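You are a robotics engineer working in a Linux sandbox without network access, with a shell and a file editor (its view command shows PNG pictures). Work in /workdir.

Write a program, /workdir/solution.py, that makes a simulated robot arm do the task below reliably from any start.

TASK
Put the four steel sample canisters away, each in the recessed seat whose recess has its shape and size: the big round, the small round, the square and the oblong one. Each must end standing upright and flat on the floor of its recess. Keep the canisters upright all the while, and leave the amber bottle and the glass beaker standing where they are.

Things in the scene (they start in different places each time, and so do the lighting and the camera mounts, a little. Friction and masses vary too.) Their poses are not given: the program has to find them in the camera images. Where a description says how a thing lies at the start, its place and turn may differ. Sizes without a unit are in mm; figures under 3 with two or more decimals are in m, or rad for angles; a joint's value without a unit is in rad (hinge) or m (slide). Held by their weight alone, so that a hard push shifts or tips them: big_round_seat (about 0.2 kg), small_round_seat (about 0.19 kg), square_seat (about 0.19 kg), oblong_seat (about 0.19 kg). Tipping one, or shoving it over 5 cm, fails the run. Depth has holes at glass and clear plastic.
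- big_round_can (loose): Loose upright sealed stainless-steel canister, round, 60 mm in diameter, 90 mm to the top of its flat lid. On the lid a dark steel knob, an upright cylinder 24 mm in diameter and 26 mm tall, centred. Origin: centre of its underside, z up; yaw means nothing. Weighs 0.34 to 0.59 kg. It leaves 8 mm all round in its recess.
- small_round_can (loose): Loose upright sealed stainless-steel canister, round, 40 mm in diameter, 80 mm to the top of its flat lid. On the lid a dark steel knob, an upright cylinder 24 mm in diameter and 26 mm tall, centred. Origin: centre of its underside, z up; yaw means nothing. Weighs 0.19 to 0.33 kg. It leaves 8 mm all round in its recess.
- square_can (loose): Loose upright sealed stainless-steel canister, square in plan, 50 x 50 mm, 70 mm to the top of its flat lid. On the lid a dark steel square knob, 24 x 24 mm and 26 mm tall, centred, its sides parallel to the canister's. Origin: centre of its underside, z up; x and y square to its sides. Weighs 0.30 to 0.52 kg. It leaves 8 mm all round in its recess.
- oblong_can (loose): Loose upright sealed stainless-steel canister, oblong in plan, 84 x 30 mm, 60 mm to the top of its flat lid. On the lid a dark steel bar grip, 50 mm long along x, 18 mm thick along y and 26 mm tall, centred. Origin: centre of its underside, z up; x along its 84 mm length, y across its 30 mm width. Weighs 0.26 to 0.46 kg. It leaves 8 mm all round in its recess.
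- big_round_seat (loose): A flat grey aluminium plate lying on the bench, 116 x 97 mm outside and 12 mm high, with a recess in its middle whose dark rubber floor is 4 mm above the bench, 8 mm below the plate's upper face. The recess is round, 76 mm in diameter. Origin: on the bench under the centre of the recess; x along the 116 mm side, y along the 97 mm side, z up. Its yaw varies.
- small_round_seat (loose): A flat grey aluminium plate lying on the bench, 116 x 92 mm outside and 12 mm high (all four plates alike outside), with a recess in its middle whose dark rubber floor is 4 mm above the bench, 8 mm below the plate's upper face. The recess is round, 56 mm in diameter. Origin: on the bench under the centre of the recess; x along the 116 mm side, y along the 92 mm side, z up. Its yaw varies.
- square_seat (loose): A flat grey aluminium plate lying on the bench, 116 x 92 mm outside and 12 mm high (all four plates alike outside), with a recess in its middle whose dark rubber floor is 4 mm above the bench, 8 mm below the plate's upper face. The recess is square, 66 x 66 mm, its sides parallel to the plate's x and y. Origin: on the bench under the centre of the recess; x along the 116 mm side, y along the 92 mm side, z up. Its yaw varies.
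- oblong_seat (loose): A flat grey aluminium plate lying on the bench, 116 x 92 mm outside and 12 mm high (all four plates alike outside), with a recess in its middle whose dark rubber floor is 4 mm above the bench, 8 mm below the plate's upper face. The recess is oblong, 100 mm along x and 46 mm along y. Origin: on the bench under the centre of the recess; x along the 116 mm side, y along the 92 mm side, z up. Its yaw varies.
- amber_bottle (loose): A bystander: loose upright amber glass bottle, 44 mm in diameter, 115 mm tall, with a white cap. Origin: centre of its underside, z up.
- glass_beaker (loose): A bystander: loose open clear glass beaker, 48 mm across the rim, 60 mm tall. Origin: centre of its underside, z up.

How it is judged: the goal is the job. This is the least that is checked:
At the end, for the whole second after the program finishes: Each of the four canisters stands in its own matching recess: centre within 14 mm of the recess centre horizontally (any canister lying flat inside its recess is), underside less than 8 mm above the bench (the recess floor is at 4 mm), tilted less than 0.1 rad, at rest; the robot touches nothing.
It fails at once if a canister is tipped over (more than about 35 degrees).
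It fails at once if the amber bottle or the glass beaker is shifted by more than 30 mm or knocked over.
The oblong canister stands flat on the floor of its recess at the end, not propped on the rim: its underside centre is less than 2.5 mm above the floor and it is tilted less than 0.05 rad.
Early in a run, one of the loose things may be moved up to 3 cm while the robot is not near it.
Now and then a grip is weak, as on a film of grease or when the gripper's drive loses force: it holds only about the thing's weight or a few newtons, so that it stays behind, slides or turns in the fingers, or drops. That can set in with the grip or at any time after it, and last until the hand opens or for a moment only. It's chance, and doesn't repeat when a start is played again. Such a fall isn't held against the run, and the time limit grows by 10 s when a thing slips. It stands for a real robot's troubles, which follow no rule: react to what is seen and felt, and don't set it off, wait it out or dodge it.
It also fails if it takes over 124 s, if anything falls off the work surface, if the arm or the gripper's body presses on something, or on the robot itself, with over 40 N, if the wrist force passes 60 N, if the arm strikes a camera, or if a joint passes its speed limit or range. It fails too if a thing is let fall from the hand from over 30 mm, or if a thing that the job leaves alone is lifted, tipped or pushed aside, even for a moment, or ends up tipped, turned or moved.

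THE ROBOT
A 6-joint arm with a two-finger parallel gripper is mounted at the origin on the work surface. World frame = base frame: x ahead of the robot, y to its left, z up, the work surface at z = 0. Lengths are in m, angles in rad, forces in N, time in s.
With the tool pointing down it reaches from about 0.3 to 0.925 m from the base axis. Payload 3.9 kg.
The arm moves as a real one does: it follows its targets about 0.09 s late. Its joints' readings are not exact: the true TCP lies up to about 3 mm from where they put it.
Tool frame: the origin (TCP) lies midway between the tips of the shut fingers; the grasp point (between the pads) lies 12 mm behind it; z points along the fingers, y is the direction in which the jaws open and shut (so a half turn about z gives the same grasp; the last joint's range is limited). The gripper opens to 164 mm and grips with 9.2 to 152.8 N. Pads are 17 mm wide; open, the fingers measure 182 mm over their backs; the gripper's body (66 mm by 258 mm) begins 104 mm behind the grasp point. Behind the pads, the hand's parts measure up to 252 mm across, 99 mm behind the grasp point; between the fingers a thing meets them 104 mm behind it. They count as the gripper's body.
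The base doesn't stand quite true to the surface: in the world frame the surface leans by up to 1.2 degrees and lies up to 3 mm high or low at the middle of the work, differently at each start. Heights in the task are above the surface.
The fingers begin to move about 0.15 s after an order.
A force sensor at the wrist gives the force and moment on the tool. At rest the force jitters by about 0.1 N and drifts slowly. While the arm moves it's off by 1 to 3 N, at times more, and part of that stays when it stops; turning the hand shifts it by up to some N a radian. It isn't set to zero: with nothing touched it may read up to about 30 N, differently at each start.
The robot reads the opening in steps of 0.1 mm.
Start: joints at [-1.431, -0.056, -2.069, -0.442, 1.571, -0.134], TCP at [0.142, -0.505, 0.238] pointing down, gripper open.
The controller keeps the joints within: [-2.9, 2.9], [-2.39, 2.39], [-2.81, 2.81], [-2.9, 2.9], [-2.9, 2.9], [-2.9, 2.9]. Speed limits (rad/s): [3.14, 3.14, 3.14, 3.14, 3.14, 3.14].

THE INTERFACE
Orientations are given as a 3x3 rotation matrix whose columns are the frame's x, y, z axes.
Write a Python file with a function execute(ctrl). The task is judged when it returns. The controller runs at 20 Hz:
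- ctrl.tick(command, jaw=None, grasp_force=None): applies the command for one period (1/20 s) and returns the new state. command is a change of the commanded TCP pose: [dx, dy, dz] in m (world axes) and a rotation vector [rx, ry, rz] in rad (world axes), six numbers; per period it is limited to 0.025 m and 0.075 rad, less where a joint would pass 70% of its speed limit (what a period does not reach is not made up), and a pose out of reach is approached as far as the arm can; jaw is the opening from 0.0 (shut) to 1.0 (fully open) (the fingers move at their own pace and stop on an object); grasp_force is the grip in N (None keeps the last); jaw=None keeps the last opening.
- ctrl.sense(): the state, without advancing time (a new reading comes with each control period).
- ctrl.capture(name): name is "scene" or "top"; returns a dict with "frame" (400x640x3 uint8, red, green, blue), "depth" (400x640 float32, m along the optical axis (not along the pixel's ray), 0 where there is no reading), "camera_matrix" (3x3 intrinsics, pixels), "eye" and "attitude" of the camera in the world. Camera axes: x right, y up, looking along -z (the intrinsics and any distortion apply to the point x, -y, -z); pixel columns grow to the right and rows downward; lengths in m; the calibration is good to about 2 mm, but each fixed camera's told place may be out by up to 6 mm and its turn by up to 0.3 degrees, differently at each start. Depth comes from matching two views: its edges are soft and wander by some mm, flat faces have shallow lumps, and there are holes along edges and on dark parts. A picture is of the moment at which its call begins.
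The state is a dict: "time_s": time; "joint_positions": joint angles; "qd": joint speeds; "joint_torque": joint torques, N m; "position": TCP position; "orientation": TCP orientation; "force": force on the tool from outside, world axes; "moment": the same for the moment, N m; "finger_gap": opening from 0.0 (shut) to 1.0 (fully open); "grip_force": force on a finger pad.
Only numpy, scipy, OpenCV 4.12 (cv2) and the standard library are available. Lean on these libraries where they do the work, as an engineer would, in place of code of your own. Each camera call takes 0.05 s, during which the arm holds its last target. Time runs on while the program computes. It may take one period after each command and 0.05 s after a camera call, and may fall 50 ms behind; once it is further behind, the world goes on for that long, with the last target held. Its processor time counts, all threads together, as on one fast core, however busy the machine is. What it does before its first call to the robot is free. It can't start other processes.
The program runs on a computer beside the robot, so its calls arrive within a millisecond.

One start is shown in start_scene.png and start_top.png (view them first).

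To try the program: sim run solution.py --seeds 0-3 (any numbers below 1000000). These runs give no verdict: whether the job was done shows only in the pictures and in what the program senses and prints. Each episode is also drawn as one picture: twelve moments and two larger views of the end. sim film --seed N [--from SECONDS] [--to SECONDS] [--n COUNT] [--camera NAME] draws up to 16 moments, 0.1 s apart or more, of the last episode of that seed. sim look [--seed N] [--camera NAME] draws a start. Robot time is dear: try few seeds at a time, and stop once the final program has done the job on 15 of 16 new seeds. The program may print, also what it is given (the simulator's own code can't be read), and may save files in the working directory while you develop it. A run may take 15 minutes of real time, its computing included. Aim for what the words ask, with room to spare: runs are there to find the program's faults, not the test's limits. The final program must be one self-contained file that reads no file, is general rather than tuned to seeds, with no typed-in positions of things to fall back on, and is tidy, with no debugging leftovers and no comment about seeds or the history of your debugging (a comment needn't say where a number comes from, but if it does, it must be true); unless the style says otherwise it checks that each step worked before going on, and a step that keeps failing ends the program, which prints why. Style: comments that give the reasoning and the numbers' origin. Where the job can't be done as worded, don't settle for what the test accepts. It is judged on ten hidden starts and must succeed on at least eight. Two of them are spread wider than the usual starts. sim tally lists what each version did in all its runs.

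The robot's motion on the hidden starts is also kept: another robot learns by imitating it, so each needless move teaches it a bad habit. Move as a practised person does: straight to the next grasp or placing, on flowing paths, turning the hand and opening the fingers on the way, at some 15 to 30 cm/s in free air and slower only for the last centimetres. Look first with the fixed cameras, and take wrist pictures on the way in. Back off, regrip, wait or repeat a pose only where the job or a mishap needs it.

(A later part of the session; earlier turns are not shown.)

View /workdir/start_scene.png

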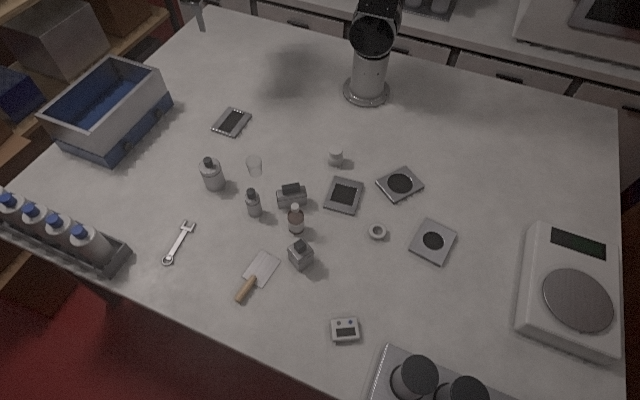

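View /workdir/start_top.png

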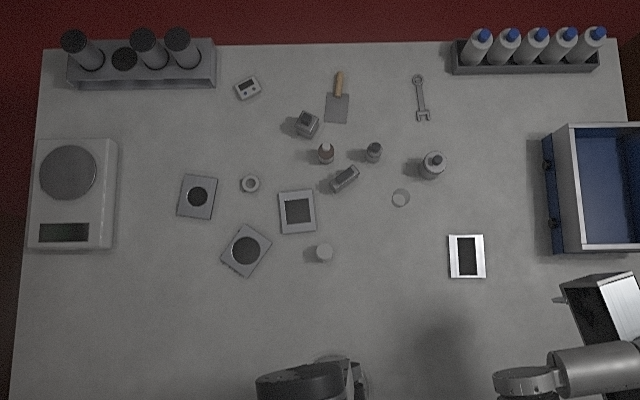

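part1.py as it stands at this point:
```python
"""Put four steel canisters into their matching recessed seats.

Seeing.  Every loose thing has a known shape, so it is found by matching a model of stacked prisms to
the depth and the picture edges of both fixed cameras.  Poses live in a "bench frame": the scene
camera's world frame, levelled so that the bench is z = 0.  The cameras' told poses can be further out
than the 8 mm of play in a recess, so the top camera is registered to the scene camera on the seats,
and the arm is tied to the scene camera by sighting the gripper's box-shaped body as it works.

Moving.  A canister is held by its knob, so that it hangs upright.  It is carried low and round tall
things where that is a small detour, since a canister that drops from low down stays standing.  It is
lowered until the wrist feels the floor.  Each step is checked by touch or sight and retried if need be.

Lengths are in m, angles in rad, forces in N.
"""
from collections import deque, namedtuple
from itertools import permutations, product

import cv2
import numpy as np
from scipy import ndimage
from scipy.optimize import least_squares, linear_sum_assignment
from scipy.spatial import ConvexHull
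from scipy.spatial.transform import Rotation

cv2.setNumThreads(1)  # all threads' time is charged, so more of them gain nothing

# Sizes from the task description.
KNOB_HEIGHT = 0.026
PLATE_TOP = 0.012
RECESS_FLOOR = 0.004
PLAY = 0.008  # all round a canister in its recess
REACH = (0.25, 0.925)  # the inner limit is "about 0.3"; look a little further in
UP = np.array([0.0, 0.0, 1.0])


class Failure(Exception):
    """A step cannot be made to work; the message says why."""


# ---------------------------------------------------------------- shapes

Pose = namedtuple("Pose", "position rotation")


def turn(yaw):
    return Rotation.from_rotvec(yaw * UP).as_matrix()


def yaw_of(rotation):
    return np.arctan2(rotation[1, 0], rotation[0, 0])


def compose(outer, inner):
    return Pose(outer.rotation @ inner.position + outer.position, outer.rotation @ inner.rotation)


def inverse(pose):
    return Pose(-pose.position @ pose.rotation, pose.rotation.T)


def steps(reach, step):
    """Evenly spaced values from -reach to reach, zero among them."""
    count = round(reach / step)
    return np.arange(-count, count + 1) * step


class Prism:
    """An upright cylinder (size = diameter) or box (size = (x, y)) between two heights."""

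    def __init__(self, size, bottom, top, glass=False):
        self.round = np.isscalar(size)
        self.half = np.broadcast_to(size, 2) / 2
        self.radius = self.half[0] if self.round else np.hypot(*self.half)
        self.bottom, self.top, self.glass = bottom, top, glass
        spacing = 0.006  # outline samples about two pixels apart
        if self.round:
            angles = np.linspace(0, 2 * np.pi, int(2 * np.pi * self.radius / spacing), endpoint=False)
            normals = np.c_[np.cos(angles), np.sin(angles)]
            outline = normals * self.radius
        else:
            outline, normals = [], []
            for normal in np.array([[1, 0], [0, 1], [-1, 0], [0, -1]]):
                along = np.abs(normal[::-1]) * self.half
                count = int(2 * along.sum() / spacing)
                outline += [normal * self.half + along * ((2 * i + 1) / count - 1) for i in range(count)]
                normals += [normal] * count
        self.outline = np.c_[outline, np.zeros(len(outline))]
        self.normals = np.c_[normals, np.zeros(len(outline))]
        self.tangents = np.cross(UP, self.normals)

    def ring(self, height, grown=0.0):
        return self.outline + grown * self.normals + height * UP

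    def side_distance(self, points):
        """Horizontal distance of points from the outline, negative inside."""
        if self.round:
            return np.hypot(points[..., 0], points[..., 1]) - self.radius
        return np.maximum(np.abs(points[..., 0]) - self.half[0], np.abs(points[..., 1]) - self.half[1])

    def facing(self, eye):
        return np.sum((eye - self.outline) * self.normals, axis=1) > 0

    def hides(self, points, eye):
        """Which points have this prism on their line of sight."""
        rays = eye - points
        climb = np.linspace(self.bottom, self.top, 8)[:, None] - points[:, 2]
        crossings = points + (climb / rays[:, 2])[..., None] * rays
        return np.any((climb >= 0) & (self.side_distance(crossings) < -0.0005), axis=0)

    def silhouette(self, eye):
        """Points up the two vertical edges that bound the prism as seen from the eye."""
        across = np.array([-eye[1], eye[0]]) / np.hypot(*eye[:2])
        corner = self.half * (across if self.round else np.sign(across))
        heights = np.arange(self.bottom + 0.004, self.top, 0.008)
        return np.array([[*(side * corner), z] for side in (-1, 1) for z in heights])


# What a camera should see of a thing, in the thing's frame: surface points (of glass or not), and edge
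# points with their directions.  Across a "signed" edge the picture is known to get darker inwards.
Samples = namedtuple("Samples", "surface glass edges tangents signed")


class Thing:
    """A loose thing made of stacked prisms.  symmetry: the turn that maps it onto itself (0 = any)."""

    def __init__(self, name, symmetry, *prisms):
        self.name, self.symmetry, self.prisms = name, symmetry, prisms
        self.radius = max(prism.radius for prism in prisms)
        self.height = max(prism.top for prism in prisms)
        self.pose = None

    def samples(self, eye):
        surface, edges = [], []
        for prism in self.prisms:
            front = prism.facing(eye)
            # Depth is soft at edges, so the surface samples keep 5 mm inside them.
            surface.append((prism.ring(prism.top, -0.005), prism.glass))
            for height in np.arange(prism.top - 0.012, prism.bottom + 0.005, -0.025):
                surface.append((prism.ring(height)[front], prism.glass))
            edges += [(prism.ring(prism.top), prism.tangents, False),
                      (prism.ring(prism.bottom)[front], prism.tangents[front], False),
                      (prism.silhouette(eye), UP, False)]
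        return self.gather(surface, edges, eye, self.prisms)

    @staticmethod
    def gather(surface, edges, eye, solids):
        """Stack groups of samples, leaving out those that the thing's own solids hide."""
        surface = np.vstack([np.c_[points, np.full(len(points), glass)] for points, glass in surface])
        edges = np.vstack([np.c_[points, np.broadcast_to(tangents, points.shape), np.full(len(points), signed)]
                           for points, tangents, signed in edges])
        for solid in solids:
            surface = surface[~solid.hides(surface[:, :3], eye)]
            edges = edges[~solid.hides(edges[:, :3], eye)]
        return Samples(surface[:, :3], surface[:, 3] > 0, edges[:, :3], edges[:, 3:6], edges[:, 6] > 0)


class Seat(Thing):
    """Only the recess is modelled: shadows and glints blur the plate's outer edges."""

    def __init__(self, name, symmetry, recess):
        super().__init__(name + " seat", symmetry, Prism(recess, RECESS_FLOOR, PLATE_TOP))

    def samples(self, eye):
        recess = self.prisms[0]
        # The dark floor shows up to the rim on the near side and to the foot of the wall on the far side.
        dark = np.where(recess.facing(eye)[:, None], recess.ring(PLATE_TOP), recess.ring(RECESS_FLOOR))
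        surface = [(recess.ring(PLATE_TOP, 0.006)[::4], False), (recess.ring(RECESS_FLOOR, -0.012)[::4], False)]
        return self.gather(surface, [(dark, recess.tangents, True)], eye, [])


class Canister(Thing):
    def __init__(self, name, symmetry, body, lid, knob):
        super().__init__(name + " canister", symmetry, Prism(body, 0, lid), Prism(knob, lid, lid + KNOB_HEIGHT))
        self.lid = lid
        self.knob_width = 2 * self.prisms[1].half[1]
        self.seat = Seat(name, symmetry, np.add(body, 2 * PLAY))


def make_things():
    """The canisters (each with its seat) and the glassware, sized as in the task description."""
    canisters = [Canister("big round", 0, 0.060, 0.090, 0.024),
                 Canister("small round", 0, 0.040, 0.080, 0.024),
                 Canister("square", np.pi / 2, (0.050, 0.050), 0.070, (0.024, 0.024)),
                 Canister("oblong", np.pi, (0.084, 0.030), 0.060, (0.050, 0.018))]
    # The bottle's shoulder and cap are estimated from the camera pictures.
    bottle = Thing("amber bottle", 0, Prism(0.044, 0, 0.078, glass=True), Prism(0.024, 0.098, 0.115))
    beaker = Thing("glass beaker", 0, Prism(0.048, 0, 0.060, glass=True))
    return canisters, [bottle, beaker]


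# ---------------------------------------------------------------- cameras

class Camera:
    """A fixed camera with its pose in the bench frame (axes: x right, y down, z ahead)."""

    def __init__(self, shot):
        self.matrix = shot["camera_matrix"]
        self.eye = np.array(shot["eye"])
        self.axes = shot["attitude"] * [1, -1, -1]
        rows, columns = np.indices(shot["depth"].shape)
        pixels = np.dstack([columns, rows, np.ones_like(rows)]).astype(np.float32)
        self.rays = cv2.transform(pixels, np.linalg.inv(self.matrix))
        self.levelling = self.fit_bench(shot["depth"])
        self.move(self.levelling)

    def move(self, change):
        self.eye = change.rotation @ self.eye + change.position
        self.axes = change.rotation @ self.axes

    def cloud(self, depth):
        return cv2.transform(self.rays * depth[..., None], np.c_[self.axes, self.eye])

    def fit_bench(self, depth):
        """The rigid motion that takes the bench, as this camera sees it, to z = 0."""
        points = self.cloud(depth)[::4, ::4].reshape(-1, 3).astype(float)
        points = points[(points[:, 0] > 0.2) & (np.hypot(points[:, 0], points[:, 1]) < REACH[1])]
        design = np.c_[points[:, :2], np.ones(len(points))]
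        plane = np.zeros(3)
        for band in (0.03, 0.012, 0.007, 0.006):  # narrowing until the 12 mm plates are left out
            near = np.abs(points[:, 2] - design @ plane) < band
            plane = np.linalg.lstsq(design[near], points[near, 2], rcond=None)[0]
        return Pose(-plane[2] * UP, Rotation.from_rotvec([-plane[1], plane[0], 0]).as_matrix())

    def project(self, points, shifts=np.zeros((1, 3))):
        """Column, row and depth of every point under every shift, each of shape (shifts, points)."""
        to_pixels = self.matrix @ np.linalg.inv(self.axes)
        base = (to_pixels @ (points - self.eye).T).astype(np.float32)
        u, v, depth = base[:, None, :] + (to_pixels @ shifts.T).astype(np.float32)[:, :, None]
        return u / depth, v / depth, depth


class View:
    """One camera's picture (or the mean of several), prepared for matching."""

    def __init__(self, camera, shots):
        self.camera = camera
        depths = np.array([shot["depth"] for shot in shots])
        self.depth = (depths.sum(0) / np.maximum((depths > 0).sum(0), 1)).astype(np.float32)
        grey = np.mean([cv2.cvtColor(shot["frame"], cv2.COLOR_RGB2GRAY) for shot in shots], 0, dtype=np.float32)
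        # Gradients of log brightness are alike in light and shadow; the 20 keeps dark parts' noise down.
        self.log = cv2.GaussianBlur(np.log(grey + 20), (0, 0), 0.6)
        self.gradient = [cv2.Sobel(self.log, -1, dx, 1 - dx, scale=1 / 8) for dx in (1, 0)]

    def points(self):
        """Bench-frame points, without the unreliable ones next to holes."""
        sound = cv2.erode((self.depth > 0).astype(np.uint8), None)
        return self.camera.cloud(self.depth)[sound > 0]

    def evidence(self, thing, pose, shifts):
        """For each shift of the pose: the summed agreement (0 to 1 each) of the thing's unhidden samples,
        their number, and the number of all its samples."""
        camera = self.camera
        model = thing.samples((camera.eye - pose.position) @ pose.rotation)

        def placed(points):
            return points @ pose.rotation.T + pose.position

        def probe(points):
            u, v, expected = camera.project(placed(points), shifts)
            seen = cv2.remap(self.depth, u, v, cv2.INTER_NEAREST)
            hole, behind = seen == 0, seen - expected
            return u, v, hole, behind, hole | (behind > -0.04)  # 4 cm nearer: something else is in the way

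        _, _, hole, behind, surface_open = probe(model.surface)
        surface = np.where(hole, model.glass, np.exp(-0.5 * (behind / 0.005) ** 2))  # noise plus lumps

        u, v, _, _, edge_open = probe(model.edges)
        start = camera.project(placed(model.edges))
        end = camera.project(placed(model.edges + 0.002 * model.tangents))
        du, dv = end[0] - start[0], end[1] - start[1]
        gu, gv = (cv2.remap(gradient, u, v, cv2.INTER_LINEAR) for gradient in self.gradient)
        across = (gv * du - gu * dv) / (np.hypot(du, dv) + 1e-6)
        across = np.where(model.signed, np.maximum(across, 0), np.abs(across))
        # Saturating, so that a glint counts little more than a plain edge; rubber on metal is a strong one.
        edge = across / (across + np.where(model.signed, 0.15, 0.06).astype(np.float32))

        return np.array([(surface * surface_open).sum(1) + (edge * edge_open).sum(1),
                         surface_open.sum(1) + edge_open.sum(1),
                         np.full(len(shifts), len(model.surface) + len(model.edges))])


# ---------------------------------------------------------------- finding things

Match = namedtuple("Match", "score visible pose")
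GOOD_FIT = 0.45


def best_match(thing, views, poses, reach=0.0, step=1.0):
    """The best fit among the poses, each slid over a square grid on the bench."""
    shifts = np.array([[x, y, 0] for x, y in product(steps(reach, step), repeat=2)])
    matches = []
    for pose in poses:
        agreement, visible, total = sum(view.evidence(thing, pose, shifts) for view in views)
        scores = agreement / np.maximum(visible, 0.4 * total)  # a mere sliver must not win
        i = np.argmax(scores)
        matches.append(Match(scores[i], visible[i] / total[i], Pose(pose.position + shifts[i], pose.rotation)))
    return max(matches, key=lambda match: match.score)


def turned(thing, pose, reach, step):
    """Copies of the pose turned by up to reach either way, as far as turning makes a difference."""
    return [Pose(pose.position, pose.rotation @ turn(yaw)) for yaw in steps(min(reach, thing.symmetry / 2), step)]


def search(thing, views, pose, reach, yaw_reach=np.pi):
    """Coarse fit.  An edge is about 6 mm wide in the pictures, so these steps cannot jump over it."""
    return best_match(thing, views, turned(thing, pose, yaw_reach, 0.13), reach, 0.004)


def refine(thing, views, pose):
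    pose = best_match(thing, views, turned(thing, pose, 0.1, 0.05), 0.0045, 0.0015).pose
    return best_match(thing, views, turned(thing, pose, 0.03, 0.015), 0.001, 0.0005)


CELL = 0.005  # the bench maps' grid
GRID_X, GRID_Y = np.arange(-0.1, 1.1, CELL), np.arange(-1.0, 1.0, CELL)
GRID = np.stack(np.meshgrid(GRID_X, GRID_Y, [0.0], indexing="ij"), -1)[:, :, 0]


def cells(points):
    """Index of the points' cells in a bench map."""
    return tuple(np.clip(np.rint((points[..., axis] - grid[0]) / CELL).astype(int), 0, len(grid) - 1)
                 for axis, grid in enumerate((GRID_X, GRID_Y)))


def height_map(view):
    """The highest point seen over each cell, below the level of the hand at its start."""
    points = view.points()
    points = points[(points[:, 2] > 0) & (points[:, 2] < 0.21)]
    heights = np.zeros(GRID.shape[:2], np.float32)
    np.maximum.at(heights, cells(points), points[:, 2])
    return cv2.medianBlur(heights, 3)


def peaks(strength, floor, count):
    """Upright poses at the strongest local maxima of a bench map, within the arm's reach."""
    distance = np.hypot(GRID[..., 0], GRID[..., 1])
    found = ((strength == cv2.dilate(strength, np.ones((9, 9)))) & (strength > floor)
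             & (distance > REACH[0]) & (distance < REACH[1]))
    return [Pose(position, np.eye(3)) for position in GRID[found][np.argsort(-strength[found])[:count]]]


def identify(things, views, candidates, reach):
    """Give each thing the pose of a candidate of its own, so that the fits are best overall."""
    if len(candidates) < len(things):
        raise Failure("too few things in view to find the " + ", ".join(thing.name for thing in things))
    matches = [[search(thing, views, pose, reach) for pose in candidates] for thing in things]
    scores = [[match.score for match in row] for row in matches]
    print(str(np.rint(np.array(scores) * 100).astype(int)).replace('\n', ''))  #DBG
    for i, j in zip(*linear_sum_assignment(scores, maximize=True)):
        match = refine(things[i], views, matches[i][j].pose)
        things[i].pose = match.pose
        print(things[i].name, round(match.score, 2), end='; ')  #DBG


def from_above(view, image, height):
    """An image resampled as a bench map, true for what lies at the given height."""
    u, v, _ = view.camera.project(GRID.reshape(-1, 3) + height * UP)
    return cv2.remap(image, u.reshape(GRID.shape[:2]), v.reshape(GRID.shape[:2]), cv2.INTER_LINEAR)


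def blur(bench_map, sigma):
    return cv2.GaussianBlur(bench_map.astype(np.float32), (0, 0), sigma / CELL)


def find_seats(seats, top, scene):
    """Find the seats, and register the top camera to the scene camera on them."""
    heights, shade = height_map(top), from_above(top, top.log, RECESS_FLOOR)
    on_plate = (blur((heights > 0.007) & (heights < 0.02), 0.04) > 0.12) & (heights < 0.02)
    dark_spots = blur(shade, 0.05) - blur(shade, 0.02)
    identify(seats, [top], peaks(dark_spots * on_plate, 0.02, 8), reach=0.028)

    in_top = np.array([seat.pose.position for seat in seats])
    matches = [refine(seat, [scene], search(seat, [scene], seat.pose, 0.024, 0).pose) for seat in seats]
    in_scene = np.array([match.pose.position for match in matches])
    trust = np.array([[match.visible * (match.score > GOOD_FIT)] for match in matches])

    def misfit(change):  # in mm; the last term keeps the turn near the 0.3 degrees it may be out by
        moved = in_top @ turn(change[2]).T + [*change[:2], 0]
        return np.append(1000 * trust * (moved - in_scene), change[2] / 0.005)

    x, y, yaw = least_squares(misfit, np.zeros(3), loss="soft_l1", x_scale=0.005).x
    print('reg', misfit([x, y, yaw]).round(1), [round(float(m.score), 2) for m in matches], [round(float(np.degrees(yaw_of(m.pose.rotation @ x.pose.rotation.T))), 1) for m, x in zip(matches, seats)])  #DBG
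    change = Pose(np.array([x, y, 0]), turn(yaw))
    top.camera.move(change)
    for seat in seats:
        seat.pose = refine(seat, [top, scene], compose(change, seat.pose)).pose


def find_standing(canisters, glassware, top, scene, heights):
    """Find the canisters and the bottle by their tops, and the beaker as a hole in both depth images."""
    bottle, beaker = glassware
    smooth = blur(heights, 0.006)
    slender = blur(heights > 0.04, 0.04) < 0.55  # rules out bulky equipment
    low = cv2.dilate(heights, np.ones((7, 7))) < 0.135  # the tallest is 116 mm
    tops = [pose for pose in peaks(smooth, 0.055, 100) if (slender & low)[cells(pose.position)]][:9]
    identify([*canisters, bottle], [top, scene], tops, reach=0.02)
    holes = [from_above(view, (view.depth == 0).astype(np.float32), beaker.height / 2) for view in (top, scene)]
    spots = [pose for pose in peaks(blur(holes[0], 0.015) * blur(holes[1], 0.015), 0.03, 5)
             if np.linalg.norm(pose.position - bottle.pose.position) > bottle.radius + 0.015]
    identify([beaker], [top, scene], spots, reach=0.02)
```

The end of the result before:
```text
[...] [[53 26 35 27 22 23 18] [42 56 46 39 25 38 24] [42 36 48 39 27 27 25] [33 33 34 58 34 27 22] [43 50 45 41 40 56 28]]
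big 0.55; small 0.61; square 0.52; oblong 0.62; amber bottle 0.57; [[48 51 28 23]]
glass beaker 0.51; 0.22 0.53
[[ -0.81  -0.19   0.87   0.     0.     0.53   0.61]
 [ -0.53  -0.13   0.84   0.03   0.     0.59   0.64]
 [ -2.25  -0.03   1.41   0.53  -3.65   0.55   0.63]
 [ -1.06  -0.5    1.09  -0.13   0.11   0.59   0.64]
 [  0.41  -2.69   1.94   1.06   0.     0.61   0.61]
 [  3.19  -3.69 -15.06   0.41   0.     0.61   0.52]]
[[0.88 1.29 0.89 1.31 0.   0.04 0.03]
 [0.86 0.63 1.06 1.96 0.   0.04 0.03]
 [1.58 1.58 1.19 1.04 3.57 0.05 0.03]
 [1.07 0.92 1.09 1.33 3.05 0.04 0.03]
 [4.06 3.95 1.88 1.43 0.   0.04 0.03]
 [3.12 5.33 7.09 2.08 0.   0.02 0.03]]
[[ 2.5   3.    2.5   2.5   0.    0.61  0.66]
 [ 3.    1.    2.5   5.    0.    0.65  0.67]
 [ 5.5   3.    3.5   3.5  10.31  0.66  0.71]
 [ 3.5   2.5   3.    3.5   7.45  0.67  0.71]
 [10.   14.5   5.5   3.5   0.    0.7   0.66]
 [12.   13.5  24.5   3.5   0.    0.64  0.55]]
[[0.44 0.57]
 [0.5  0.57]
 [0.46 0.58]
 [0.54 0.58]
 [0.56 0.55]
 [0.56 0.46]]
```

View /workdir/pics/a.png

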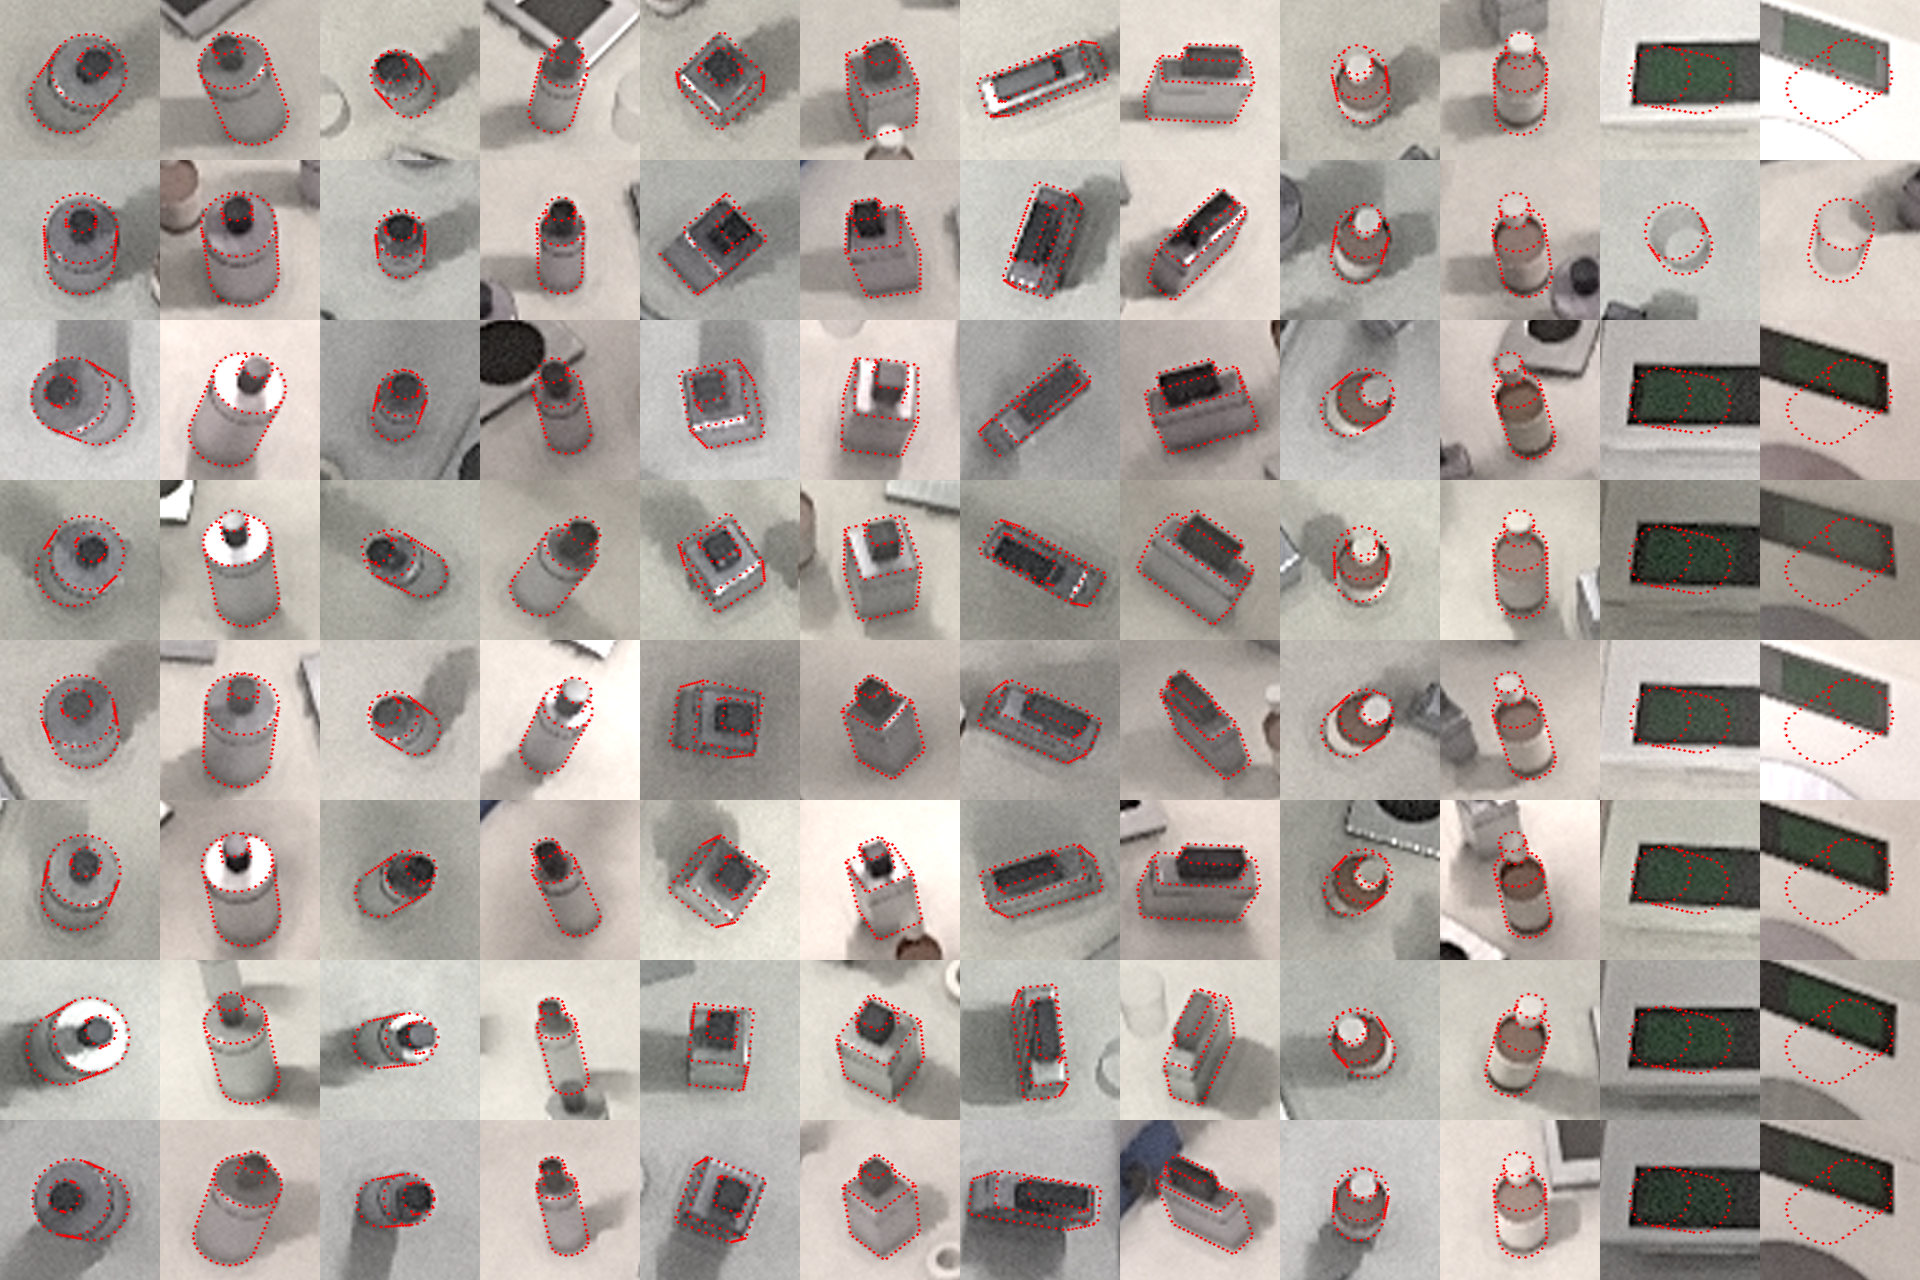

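```bash
cd /workdir; python3 - <<'E'
import re
s=open('part1.py').read()
s=''.join(l for l in s.splitlines(True) if '#DBG' not in l)
s=s.replace('''class Canister(Thing)''','''class Beaker(Thing):
    """Clear glass has hardly any edges: it shows as a hole in the depth with bench all round it."""

    def samples(self, eye):
        wall = self.prisms[0]
        surface = [(wall.ring(wall.top, -0.003), True), (wall.ring(0.01)[wall.facing(eye)], True),
                   (wall.ring(0, 0.008), False)]
        return self.gather(surface, [(wall.ring(wall.top)[::4], wall.tangents[::4], False)], eye, self.prisms)


class Canister(Thing)''').replace('beaker = Thing(','beaker = Beaker(')
s=s.replace('''        self.pose = None

''','''        self.pose = None
        self.usual_score = {}  # per camera: how well the model fitted when the pose was set
        self.cache = {}

    def distance(self, points):
        """Horizontal distance of bench-frame points from the thing."""
        local = cv2.transform(points - self.pose.position, self.pose.rotation.T)
        return self.prisms[0].side_distance(local)

    def seen_from(self, eye):
        """The samples for a viewpoint; they hardly change over 5 cm, so they are kept for reuse."""
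        key = tuple(np.rint(eye / 0.05))
        if key not in self.cache:
            self.cache[key] = self.samples(eye)
        return self.cache[key]

''',1).replace('thing.samples((camera','thing.seen_from((camera')
a=s.index('    def misfit(change)');b=s.index('def find_standing')
s=s[:a]+'''    # Shift, turn and stretch (the two depth scales differ by up to 1%), the last two held near zero.
    def misfit(change):
        x, y, yaw, stretch = change
        moved = (1 + stretch) * in_top @ turn(yaw).T + [x, y, 0]
        return np.append(trust * (moved - in_scene) / 0.001, [yaw / 0.005, stretch / 0.007])

    x, y, yaw, stretch = least_squares(misfit, np.zeros(4), loss="soft_l1", x_scale=0.005).x
    change = Pose(np.array([x, y, 0]), (1 + stretch) * turn(yaw))
    top.camera.move(change)
    for seat in seats:
        seat.pose = refine(seat, [top, scene], Pose(compose(change, seat.pose).position, seat.pose.rotation)).pose


'''+s[b:]
s=s.replace("blur(holes[1], 0.015), 0.03, 5)","blur(holes[1], 0.015) * slender, 0.03, 5)")
s=s.replace('''        things[i].pose = match.pose
''','''        if match.score < GOOD_FIT:
            raise Failure(f"cannot find the {things[i].name} (best fit {match.score:.2f})")
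        things[i].pose = match.pose
''').replace("GOOD_FIT = 0.45\n","GOOD_FIT = 0.42  # in recorded pictures true fits scored 0.5 or more, unrelated clutter mostly 0.2 to 0.4\n")
open('part1.py','w').write(s)
E
cat > part2.py <<'E'


# ---------------------------------------------------------------- tying the arm to the cameras

# The gripper's body in the hand frame (origin at the TCP, z up, y across the jaws).  Its plan and its
# lowest part are from the robot's description; the height of its top was measured in depth pictures.
BODY_HALF = np.array([0.033, 0.129])
BODY_BOTTOM, BODY_TOP = 0.111, 0.252


def hand_pose(state):
    """The hand frame in the robot's frame: the tool frame flipped so that z points up."""
    return Pose(np.array(state["position"]), state["orientation"] * [1, -1, -1])


class Calibration:
    """The map from the robot's frame to the bench frame: the scene camera's levelling, and then a small
    shift, turn and stretch, estimated by a Kalman filter from where the body's flat faces are seen."""

    def __init__(self, camera):
        self.levelling, self.centre = camera.levelling, camera.eye
        self.error = np.zeros(7)
        # Spreads to match the stated 6 mm (camera) plus 3 mm (arm), 0.3 degrees, and the depth scale.
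        self.covariance = np.diag([0.004] * 3 + [0.003] * 3 + [0.005]) ** 2
        self.faces = []  # (outward normal, points well inside the face)
        (x, y), heights = BODY_HALF, np.linspace(BODY_BOTTOM + 0.03, BODY_TOP - 0.02, 10)
        across, along = steps(x - 0.013, 0.004), steps(y - 0.019, 0.005)
        self.faces.append((UP, np.array(list(product(across, along[np.abs(along) > 0.05], [BODY_TOP])))))
        for side in (-1, 1):
            self.faces.append((np.array([side, 0, 0]), np.array(list(product([side * x], along, heights)))))
            self.faces.append((np.array([0, side, 0]), np.array(list(product(across, [side * y], heights)))))

    def jacobian(self, position):
        lever = position - self.centre
        return np.c_[np.eye(3), np.cross(np.eye(3), lever).T, lever]

    def to_bench(self, pose):
        position, rotation = compose(self.levelling, pose)
        return Pose(position + self.jacobian(position) @ self.error,
                    Rotation.from_rotvec(self.error[3:6]).as_matrix() @ rotation)

    def to_robot(self, pose):
        levelled = Pose(pose.position - self.jacobian(pose.position) @ self.error,
                        Rotation.from_rotvec(-self.error[3:6]).as_matrix() @ pose.rotation)
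        return compose(inverse(self.levelling), levelled)

    def sight(self, view, state, noise):
        """Update from one picture: each face in view tells how far off the hand is along its normal."""
        camera = view.camera
        for normal, points in self.faces:
            hand = self.to_bench(hand_pose(state))
            normal, points = hand.rotation @ normal, points @ hand.rotation.T + hand.position
            rays = points - camera.eye
            if -normal @ rays.mean(0) < 0.2 * np.linalg.norm(rays.mean(0)):  # turned away, or too grazing
                continue
            u, v, expected = camera.project(points)
            seen = cv2.remap(view.depth, u, v, cv2.INTER_NEAREST)
            offsets = ((seen / expected - 1) * (rays @ normal))[np.abs(seen - expected) < 0.05]
            if len(offsets) < 0.4 * len(points):
                continue
            row = normal @ self.jacobian(points.mean(0))
            offset, variance = np.median(offsets), row @ self.covariance @ row + noise ** 2
            LOG['sight'].append((state['time_s'], noise, offset, variance ** .5, *normal, *points.mean(0), row @ self.error, *row))  #DBG
            if offset ** 2 < 16 * variance:  # beyond four sigma it is something else that was seen
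                gain = self.covariance @ row / variance
                self.error += gain * offset
                self.covariance -= np.outer(gain, row @ self.covariance)


# ---------------------------------------------------------------- the bench and what stands on it

class Bench:
    """What is known of the work area; built from a first look and kept up to date by later ones."""

    def __init__(self, ctrl):
        shots = {name: [ctrl.capture(name) for _ in range(2)] for name in ("top", "scene")}
        self.cameras = {name: Camera(shots[name][0]) for name in shots}
        top, scene = (View(self.cameras[name], shots[name]) for name in shots)
        self.canisters, glassware = make_things()
        self.seats = [canister.seat for canister in self.canisters]
        self.standing = self.canisters + glassware
        find_seats(self.seats, top, scene)
        heights = height_map(top)
        find_standing(self.canisters, glassware, top, scene, heights)
        for thing in self.standing + self.seats:
            self.settle(thing, thing.pose, [top, scene])

        # Whatever else rises above the plates is kept as a height map, widened by 2 cm.
        for thing in self.standing:
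            heights[thing.distance(GRID) < 0.015] = 0
        heights[heights < 0.008] = 0
        self.clutter = cv2.dilate(heights, cv2.getStructuringElement(cv2.MORPH_ELLIPSE, (9, 9)))
        self.calibration = Calibration(scene.camera)
        self.calibration.sight(top, ctrl.sense(), SIGHTING_NOISE["top"])

    @staticmethod
    def settle(thing, pose, views):
        """Record a thing's pose and how well it fits there, so that a change can be noticed later."""
        thing.pose = pose
        for view in views:
            match = best_match(thing, [view], [pose])
            if match.visible > IN_VIEW:
                thing.usual_score[view.camera] = match.score

    def track(self, thing, views):
        """Follow a thing that may have been moved (by up to 3 cm); True if it has been."""
        present = {view: best_match(thing, [view], [thing.pose]) for view in views}
        views = [view for view in views if present[view].visible > IN_VIEW]
        if all(present[view].score > 0.92 * thing.usual_score.get(view.camera, 1) for view in views):
            return False
        match = refine(thing, views, search(thing, views, thing.pose, 0.036, 0.3).pose)
        before = np.mean([present[view].score for view in views])
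        LOG['track'].append((NOW(), thing.name, len(views), before, match.score, match.visible, match.pose.position - thing.pose.position))  #DBG
        if match.visible < IN_VIEW or match.score < max(before, GOOD_FIT) + 0.08:
            return False
        print(NOW(), 'MOVED', thing.name, ((match.pose.position - thing.pose.position) * 1e3).round(1), round(yaw_of(match.pose.rotation @ thing.pose.rotation.T), 2), round(before, 2), round(match.score, 2), round(match.visible, 2))  #DBG
        self.settle(thing, match.pose, views)
        return True

    def heights_at(self, points, margin, without):
        """Height of the tallest thing within the margin of each point."""
        heights = self.clutter[cells(points)]
        for thing in self.standing:
            if thing not in without:
                top = thing.pose.position[2] + thing.height
                heights = np.maximum(heights, top * (thing.distance(points) < margin))
        return heights


IN_VIEW = 0.6  # the share of a thing's samples that must be unhidden for a fit to count
SIGHTING_NOISE = {"scene": 0.001, "top": 0.003}


# ---------------------------------------------------------------- paths
# A waypoint is [x, y, z, tilt about x, tilt about y, yaw] of the hand in the bench frame.  Yaw is not
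# wrapped, so that it also tells how far the last joint is wound.

PERIOD = 0.05
FREE_SPEED, CARRY_SPEED, VERTICAL_SPEED = 0.28, 0.22, 0.16
TURN_RATE = 0.95  # rad/s: one and a half periods' worth (see Arm.capture) stays under the 0.075 rad limit
WRIST_RATE = 1.3  # likewise under 70% of the last joint's speed limit
HEADROOM = 0.02  # kept above whatever is passed over


def to_waypoint(pose, near_yaw):
    yaw = near_yaw + yaw_of(pose.rotation @ turn(-near_yaw))
    tilt = Rotation.from_matrix(pose.rotation @ turn(-yaw)).as_rotvec()
    return np.r_[pose.position, tilt[:2], yaw + tilt[2]]


def to_pose(waypoint):
    return Pose(waypoint[:3], Rotation.from_rotvec([*waypoint[3:5], 0]).as_matrix() @ turn(waypoint[5]))


def raised(waypoint, height):
    return waypoint + [0, 0, height, 0, 0, 0]


def winding(waypoints):
    """With the hand pointing down, the last joint's angle is this plus a near constant."""
    return np.arctan2(waypoints[..., 1], waypoints[..., 0]) - waypoints[..., 5]


def timed(waypoints, speeds):
    """One waypoint per period along a polyline, each leg at its speed or as fast as the hand may turn."""
    waypoints = np.array(waypoints)
    legs = np.diff(waypoints, axis=0)
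    durations = np.max([np.linalg.norm(legs[:, :3], axis=1) / speeds, np.abs(legs[:, 2]) / VERTICAL_SPEED,
                        np.linalg.norm(legs[:, 3:], axis=1) / TURN_RATE,
                        np.abs(np.diff(winding(waypoints))) / WRIST_RATE], axis=0)
    times = np.r_[0, np.cumsum(durations + 1e-9)]
    ticks = np.arange(PERIOD, times[-1] + PERIOD, PERIOD)
    return np.column_stack([np.interp(ticks, times, column) for column in waypoints.T])


def underside(opening, load=None, grip=None):
    """Points in the hand frame on the undersides of the body, the fingers and the load."""
    body = product(steps(BODY_HALF[0], 0.033), np.linspace(-1, 1, 7) * BODY_HALF[1], [BODY_BOTTOM])
    back = opening / 2 + 0.012  # a finger is 9 mm thick at its tip and a little more further up
    points = [*body, *product((-0.009, 0.009), (-back, 0, back), [0.0])]
    if load is not None:
        points += list(load.prisms[0].ring(0, 0.002)[::2] @ grip.rotation.T + grip.position)
    return np.array(points)


def touching_height(bench, waypoints, shape, margin, without):
    """For each waypoint, the TCP height at which the shape would come down on something."""
    cos, sin = np.cos(waypoints[:, 5:]), np.sin(waypoints[:, 5:])
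    x = waypoints[:, :1] + cos * shape[:, 0] - sin * shape[:, 1]
    y = waypoints[:, 1:2] + sin * shape[:, 0] + cos * shape[:, 1]
    return np.max(bench.heights_at(np.dstack([x, y, 0 * x]), margin, without) - shape[:, 2], axis=1)


def arch(distances, heights):
    """The taut string over a height profile: it rises once and falls once."""
    base = heights.min() - 1
    corners = ConvexHull(np.c_[np.r_[distances, distances[[0, -1]]], np.r_[heights, base, base]]).vertices
    corners = np.sort(corners[corners < len(distances)])
    return np.interp(distances, distances[corners], heights[corners])


def route(bench, start, goal, shape, without, height_cost):
    """The cheapest of a family of gentle curves from start to goal, each arched over what is in its way.
    The cost is the length plus height_cost times the area under the arch."""
    span = goal[:2] - start[:2]
    length = np.linalg.norm(span)
    if length < 0.005:
        return [start, goal]
    t = np.linspace(0, 1, int(length / 0.015) + 3)[:, None]
    # Half way the margin allows for a thing being moved 3 cm unseen; near the ends the hand has to come
    # close to the neighbours, which are not moved while it is there.
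    margin = np.minimum(0.035, 0.006 + 0.4 * length * np.minimum(t, 1 - t))
    bulges = steps(0.6, 0.2) * min(length, 0.45) if height_cost else [0.0]
    options = []
    for early, late in product(bulges, repeat=2):
        if early * late < 0:  # no slaloms
            continue
        path = start + t * (goal - start)
        path[:, :2] += 3 * t * (1 - t) * ((1 - t) * early + t * late) * [-span[1], span[0]] / length
        reach = np.hypot(path[:, 0], path[:, 1])
        distances = np.r_[0, np.cumsum(np.linalg.norm(np.diff(path[:, :2], axis=0), axis=1))]
        lowest = touching_height(bench, path, shape, margin, without) + HEADROOM
        path[:, 2] = arch(distances, np.maximum(path[:, 2], lowest))
        cost = np.linalg.norm(np.diff(np.vstack([start, path, goal])[:, :3], axis=0), axis=1).sum()
        cost += height_cost * np.mean(path[:, 2] - goal[2]) * distances[-1]
        cost += 50 * max(0, min(0.32, *reach[[0, -1]]) - reach.min(), reach.max() - max(0.85, *reach[[0, -1]]))
        options.append((cost, path))
    return [start, *min(options, key=lambda option: option[0])[1], goal]


# ---------------------------------------------------------------- the arm

FULL_OPENING = 0.164
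GRIP_FORCE = 45.0  # about eight times the heaviest canister's weight


class Arm:
    """Streams waypoints to the controller through a moving average of 0.45 s, which rounds the corners of
    a path, eases its start and end, and blends in any change of plan or of calibration."""

    WEIGHTS = np.hanning(11)[1:-1] / np.hanning(11).sum()

    def __init__(self, ctrl, calibration):
        self.ctrl, self.calibration = ctrl, calibration
        self.state = ctrl.sense()
        self.commanded = hand_pose(self.state)
        self.opening = self.gap
        self.recent = deque(maxlen=len(self.WEIGHTS))
        self.forces = deque([self.state["force"]] * 10, maxlen=10)
        self.target = to_waypoint(self.pose, 0.0)
        self.halt()

    @property
    def pose(self):
        return self.calibration.to_bench(hand_pose(self.state))

    @property
    def gap(self):
        return self.state["finger_gap"] * FULL_OPENING

    @property
    def push(self):
        """The wrist force compared with a moment ago, which cancels the sensor's offset and drift."""
        return self.forces[-1] - np.median(list(self.forces)[:6], axis=0)

    def can_wind_to(self, waypoints):
        """Whether the last joint stays 0.35 rad inside its range of 2.9."""
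        return np.abs(self.state["joint_positions"][5] + winding(waypoints) - winding(self.target)) < 2.55

    def halt(self):
        """Drop the motion under way: the target becomes where the hand is now."""
        self.target = to_waypoint(self.pose, self.target[5])
        self.recent.extend([to_waypoint(hand_pose(self.state), self.target[5])] * len(self.WEIGHTS))

    def smoothed(self, waypoint):
        self.target = waypoint
        self.recent.append(to_waypoint(self.calibration.to_robot(to_pose(waypoint)), waypoint[5]))
        return self.WEIGHTS @ np.array(self.recent)

    def send(self, waypoint):
        pose = to_pose(waypoint)
        rotation = Rotation.from_matrix(pose.rotation @ self.commanded.rotation.T).as_rotvec()
        self.state = self.ctrl.tick(np.r_[pose.position - self.commanded.position, rotation],
                                    jaw=self.opening / FULL_OPENING, grasp_force=GRIP_FORCE)
        self.commanded = pose
        self.forces.append(self.state["force"])
        LOG['tick'].append((self.state, waypoint, self.pose.position, self.opening))  #DBG

    def step(self, waypoint=None):
        self.send(self.smoothed(self.target if waypoint is None else waypoint))

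    def capture(self, name, first, second):
        """Take a picture while passing two waypoints.  The target stands still during the camera call, so
        that period's motion is shared between the periods before and after it."""
        self.send((self.smoothed(first) + self.smoothed(second)) / 2)
        return self.ctrl.capture(name)
E
cat > dbg.py <<'E'


import pickle, collections, traceback  #DBG
LOG = collections.defaultdict(list)  #DBG
np.set_printoptions(suppress=True, linewidth=170, legacy='1.25')  #DBG
_execute = execute  #DBG
def execute(ctrl):  #DBG
    global NOW  #DBG
    LOG.clear(); NOW = lambda: round(LOG['tick'][-1][0]['time_s'], 2) if LOG['tick'] else 0  #DBG
    try: _execute(ctrl)  #DBG
    except Exception: print(traceback.format_exc())  #DBG
    finally:  #DBG
        k = '%08x' % int(abs(LOG['tick'][0][0]['force'][0]) * 1e7); print('LOG', k); pickle.dump(dict(LOG), open(f'data/l_{k}.pkl', 'wb'))  #DBG
E
cat > run.sh <<'E'
#!/bin/bash
sim run $1 --seeds $2 > out.txt; cat out.txt >> all_out.txt
awk '/^seed/{s=$2;sub(":","",s)} /LOG /{print "mv data/l_"$2".pkl data/log"s".pkl"}' out.txt | sh
grep -v -e 'LOG ' -e printed: -e 'drawn, pic' out.txt | sed 's/(forces smoothed.*limit)//'; grep 'drawn, pic' out.txt | tail -1
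E
chmod +x run.sh
cat > touch_main.py <<'E'
def execute(ctrl):
    b=Bench(ctrl);arm=Arm(ctrl,b.calibration);arm.opening=0
    print(arm.state['time_s'],[(t.name,t.pose.position[:2].round(3)) for t in b.standing])
    for can,v in zip((b.canisters[0],b.canisters[2]),(.01,.03)):
        goal=np.r_[can.pose.position+UP*can.height,0,0,-.5 if v<.02 else 1.]
        path=deque(timed([arm.target]+route(b,raised(arm.target,.02),raised(goal,.03),underside(0),[],0)+[raised(goal,.012)],.25));n=0
        while path:
            n+=1
            if n%6==0 and len(path)>1:
                shot=arm.capture('scene',path.popleft(),path.popleft());b.calibration.sight(View(b.cameras['scene'],[shot]),arm.state,.001)
            else: arm.step(path.popleft())
        for i in range(12): arm.step()
        for nm in('scene','top'):
            shot=arm.capture(nm,arm.target,arm.target);b.calibration.sight(View(b.cameras[nm],[shot]),arm.state,SIGHTING_NOISE[nm])
        for w in timed([arm.target,raised(goal,-.02)],v):
            arm.step(w)
            if arm.push[2]>3: break
        arm.halt()
        for i in range(5): arm.step()
        print([(round((t[2][2]-can.height)*1e3,1),round(t[0]['force'][2],1)) for t in LOG['tick'][-10:]],(b.calibration.error*1e3).round(1))
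    for w in timed([arm.target,raised(goal,.03)],.05): arm.step(w)
E
cat part1.py part2.py touch_main.py dbg.py > touch.py; ./run.sh touch.py 0-2
cat > sg.py <<'E'
import pickle,numpy as np,sys
np.set_printoptions(suppress=True,linewidth=170)
X=[]
for s in sys.argv[1:]:
    L=pickle.load(open(f'data/log{s}.pkl','rb'));S=np.array(L['sight']);t=np.array([x[0]['time_s'] for x in L['tick']]);p=np.array([x[0]['position'] for x in L['tick']]);v=np.gradient(p,t,axis=0)
    vn=(np.array([np.interp(S[:,0],t,c) for c in v.T]).T*S[:,4:7]).sum(1)
    y=S[:,2]+S[:,10];A=S[:,11:];w=1/S[:,1]
    e=np.linalg.lstsq(np.vstack([np.c_[A,vn]*w[:,None],np.diag(1/np.array([.004]*3+[.003]*3+[.005,1]))]),np.r_[y*w,np.zeros(8)],rcond=None)[0]
    r=(y-np.c_[A,vn]@e)*1e3;sc=S[:,1]<.0025;up=S[:,6]>.9
    print(s,(e*1e3).round(1),'n',sc.sum(),'scene sd side/top',r[sc&~up].std().round(2),r[sc&up].std().round(2),'topcam',r[~sc&~up].round(1),r[~sc&up].round(1))
E
python3 sg.py 0 1 2
```

```text
seed 0: ran (11.09 s, 0.59 s of it while the program computed)
  peaks : {'wrist_N': 18.84, 'joint_speed': 0.28}
    0.7917 [('big round canister', array([ 0.598, -0.288])), ('small round canister', array([0.52 , 0.213])), ('square canister', array([0.515, 0.022])), ('oblong canister', array([0.275, 0.349])), ('amber bottle', array([0.606, 0.066])), ('glass beaker', array([0.499, 0.287]))]
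    [(3.1, -24.1), (2.6, -23.6), (2.1, -23.3), (1.6, -23.5), (1.4, -19.8), (1.4, -18.3), (1.4, -19.4), (1.4, -19.1), (1.4, -19.5), (1.4, -19.4)] [-3.7 -1.6  3.3 -1.9  2.2 -1.9 -2.1]
    [(5.6, -23.3), (4.1, -23.6), (2.6, -23.8), (1.1, -23.5), (0.6, -6.3), (0.6, -6.1), (0.7, -19.0), (0.7, -19.5), (0.7, -19.7), (0.7, -19.1)] [-1.7 -3.9  5.9  0.6  1.8 -3.3 -1. ]
seed 1: ran (11.7 s, 0.75 s of it while the program computed)
  peaks : {'wrist_N': 12.77, 'joint_speed': 0.33}
    0.95 [('big round canister', array([0.496, 0.037])), ('small round canister', array([ 0.487, -0.331])), ('square canister', array([0.642, 0.187])), ('oblong canister', array([0.61 , 0.313])), ('amber bottle', array([ 0.428, -0.015])), ('glass beaker', array([ 0.583, -0.21 ]))]
    [(3.7, -6.0), (3.2, -6.0), (2.7, -6.0), (2.2, -6.2), (1.7, -2.5), (1.8, 0.1), (1.9, -3.1), (1.8, -4.5), (1.8, -4.2), (1.8, -4.5)] [ 1.2 -1.6 -0.6  1.1 -2.  -1.1  1.5]
    [(7.3, -5.8), (5.8, -6.4), (4.3, -6.1), (2.7, -6.4), (1.8, 13.4), (1.7, 5.1), (1.8, -4.4), (1.8, -4.8), (1.8, -4.0), (1.8, -4.3)] [ 0.5 -2.5 -0.6  1.3 -2.5 -1.7  0.5]
seed 2: ran (10.95 s, 0.65 s of it while the program computed)
  peaks : {'wrist_N': 5.26, 'joint_speed': 0.27}
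    0.85 [('big round canister', array([ 0.418, -0.458])), ('small round canister', array([ 0.334, -0.375])), ('square canister', array([ 0.421, -0.081])), ('oblong canister', array([ 0.685, -0.151])), ('amber bottle', array([ 0.496, -0.23 ])), ('glass beaker', array([0.442, 0.105]))]
    [(3.4, -20.0), (2.9, -20.1), (2.4, -20.1), (1.9, -19.9), (1.5, -11.8), (1.5, -16.5), (1.5, -17.8), (1.5, -18.7), (1.5, -18.3), (1.5, -17.8)] [-0.9  0.5 -3.6  1.3 -0.7 -1.1  0.2]
    [(-6.6, -19.9), (-8.1, -20.0), (-9.6, -20.1), (-11.1, -20.4), (-12.6, -20.3), (-13.9, -22.1), (-13.8, -20.4), (-13.6, -20.3), (-13.5, -20.2), (-13.3, -20.4)] [-1.5 -0.9 -2.8  2.9 -0.2 -1.8 -0.6]
3 run
seed 2 drawn, picture: /workdir/pics/film_21_2.png
0 [-1.2 -3.8  6.5  0.6  1.8 -3.4 -0.   1.9] n 25 scene sd side/top 0.66 0.44 topcam [2.  3.2] [-0.2 -0.3  0.8]
1 [ 0.5 -2.5 -0.7  1.3 -2.5 -1.8  0.3 -0.6] n 30 scene sd side/top 0.56 0.3 topcam [0.7 1.5] [0.4 0.1 1.2]
2 [-1.4 -0.8 -2.5  2.9 -0.3 -1.7 -0.1  2.2] n 21 scene sd side/top 0.58 0.8 topcam [ 0.3  2.4 -4.5] [-0.1  0.7]
```

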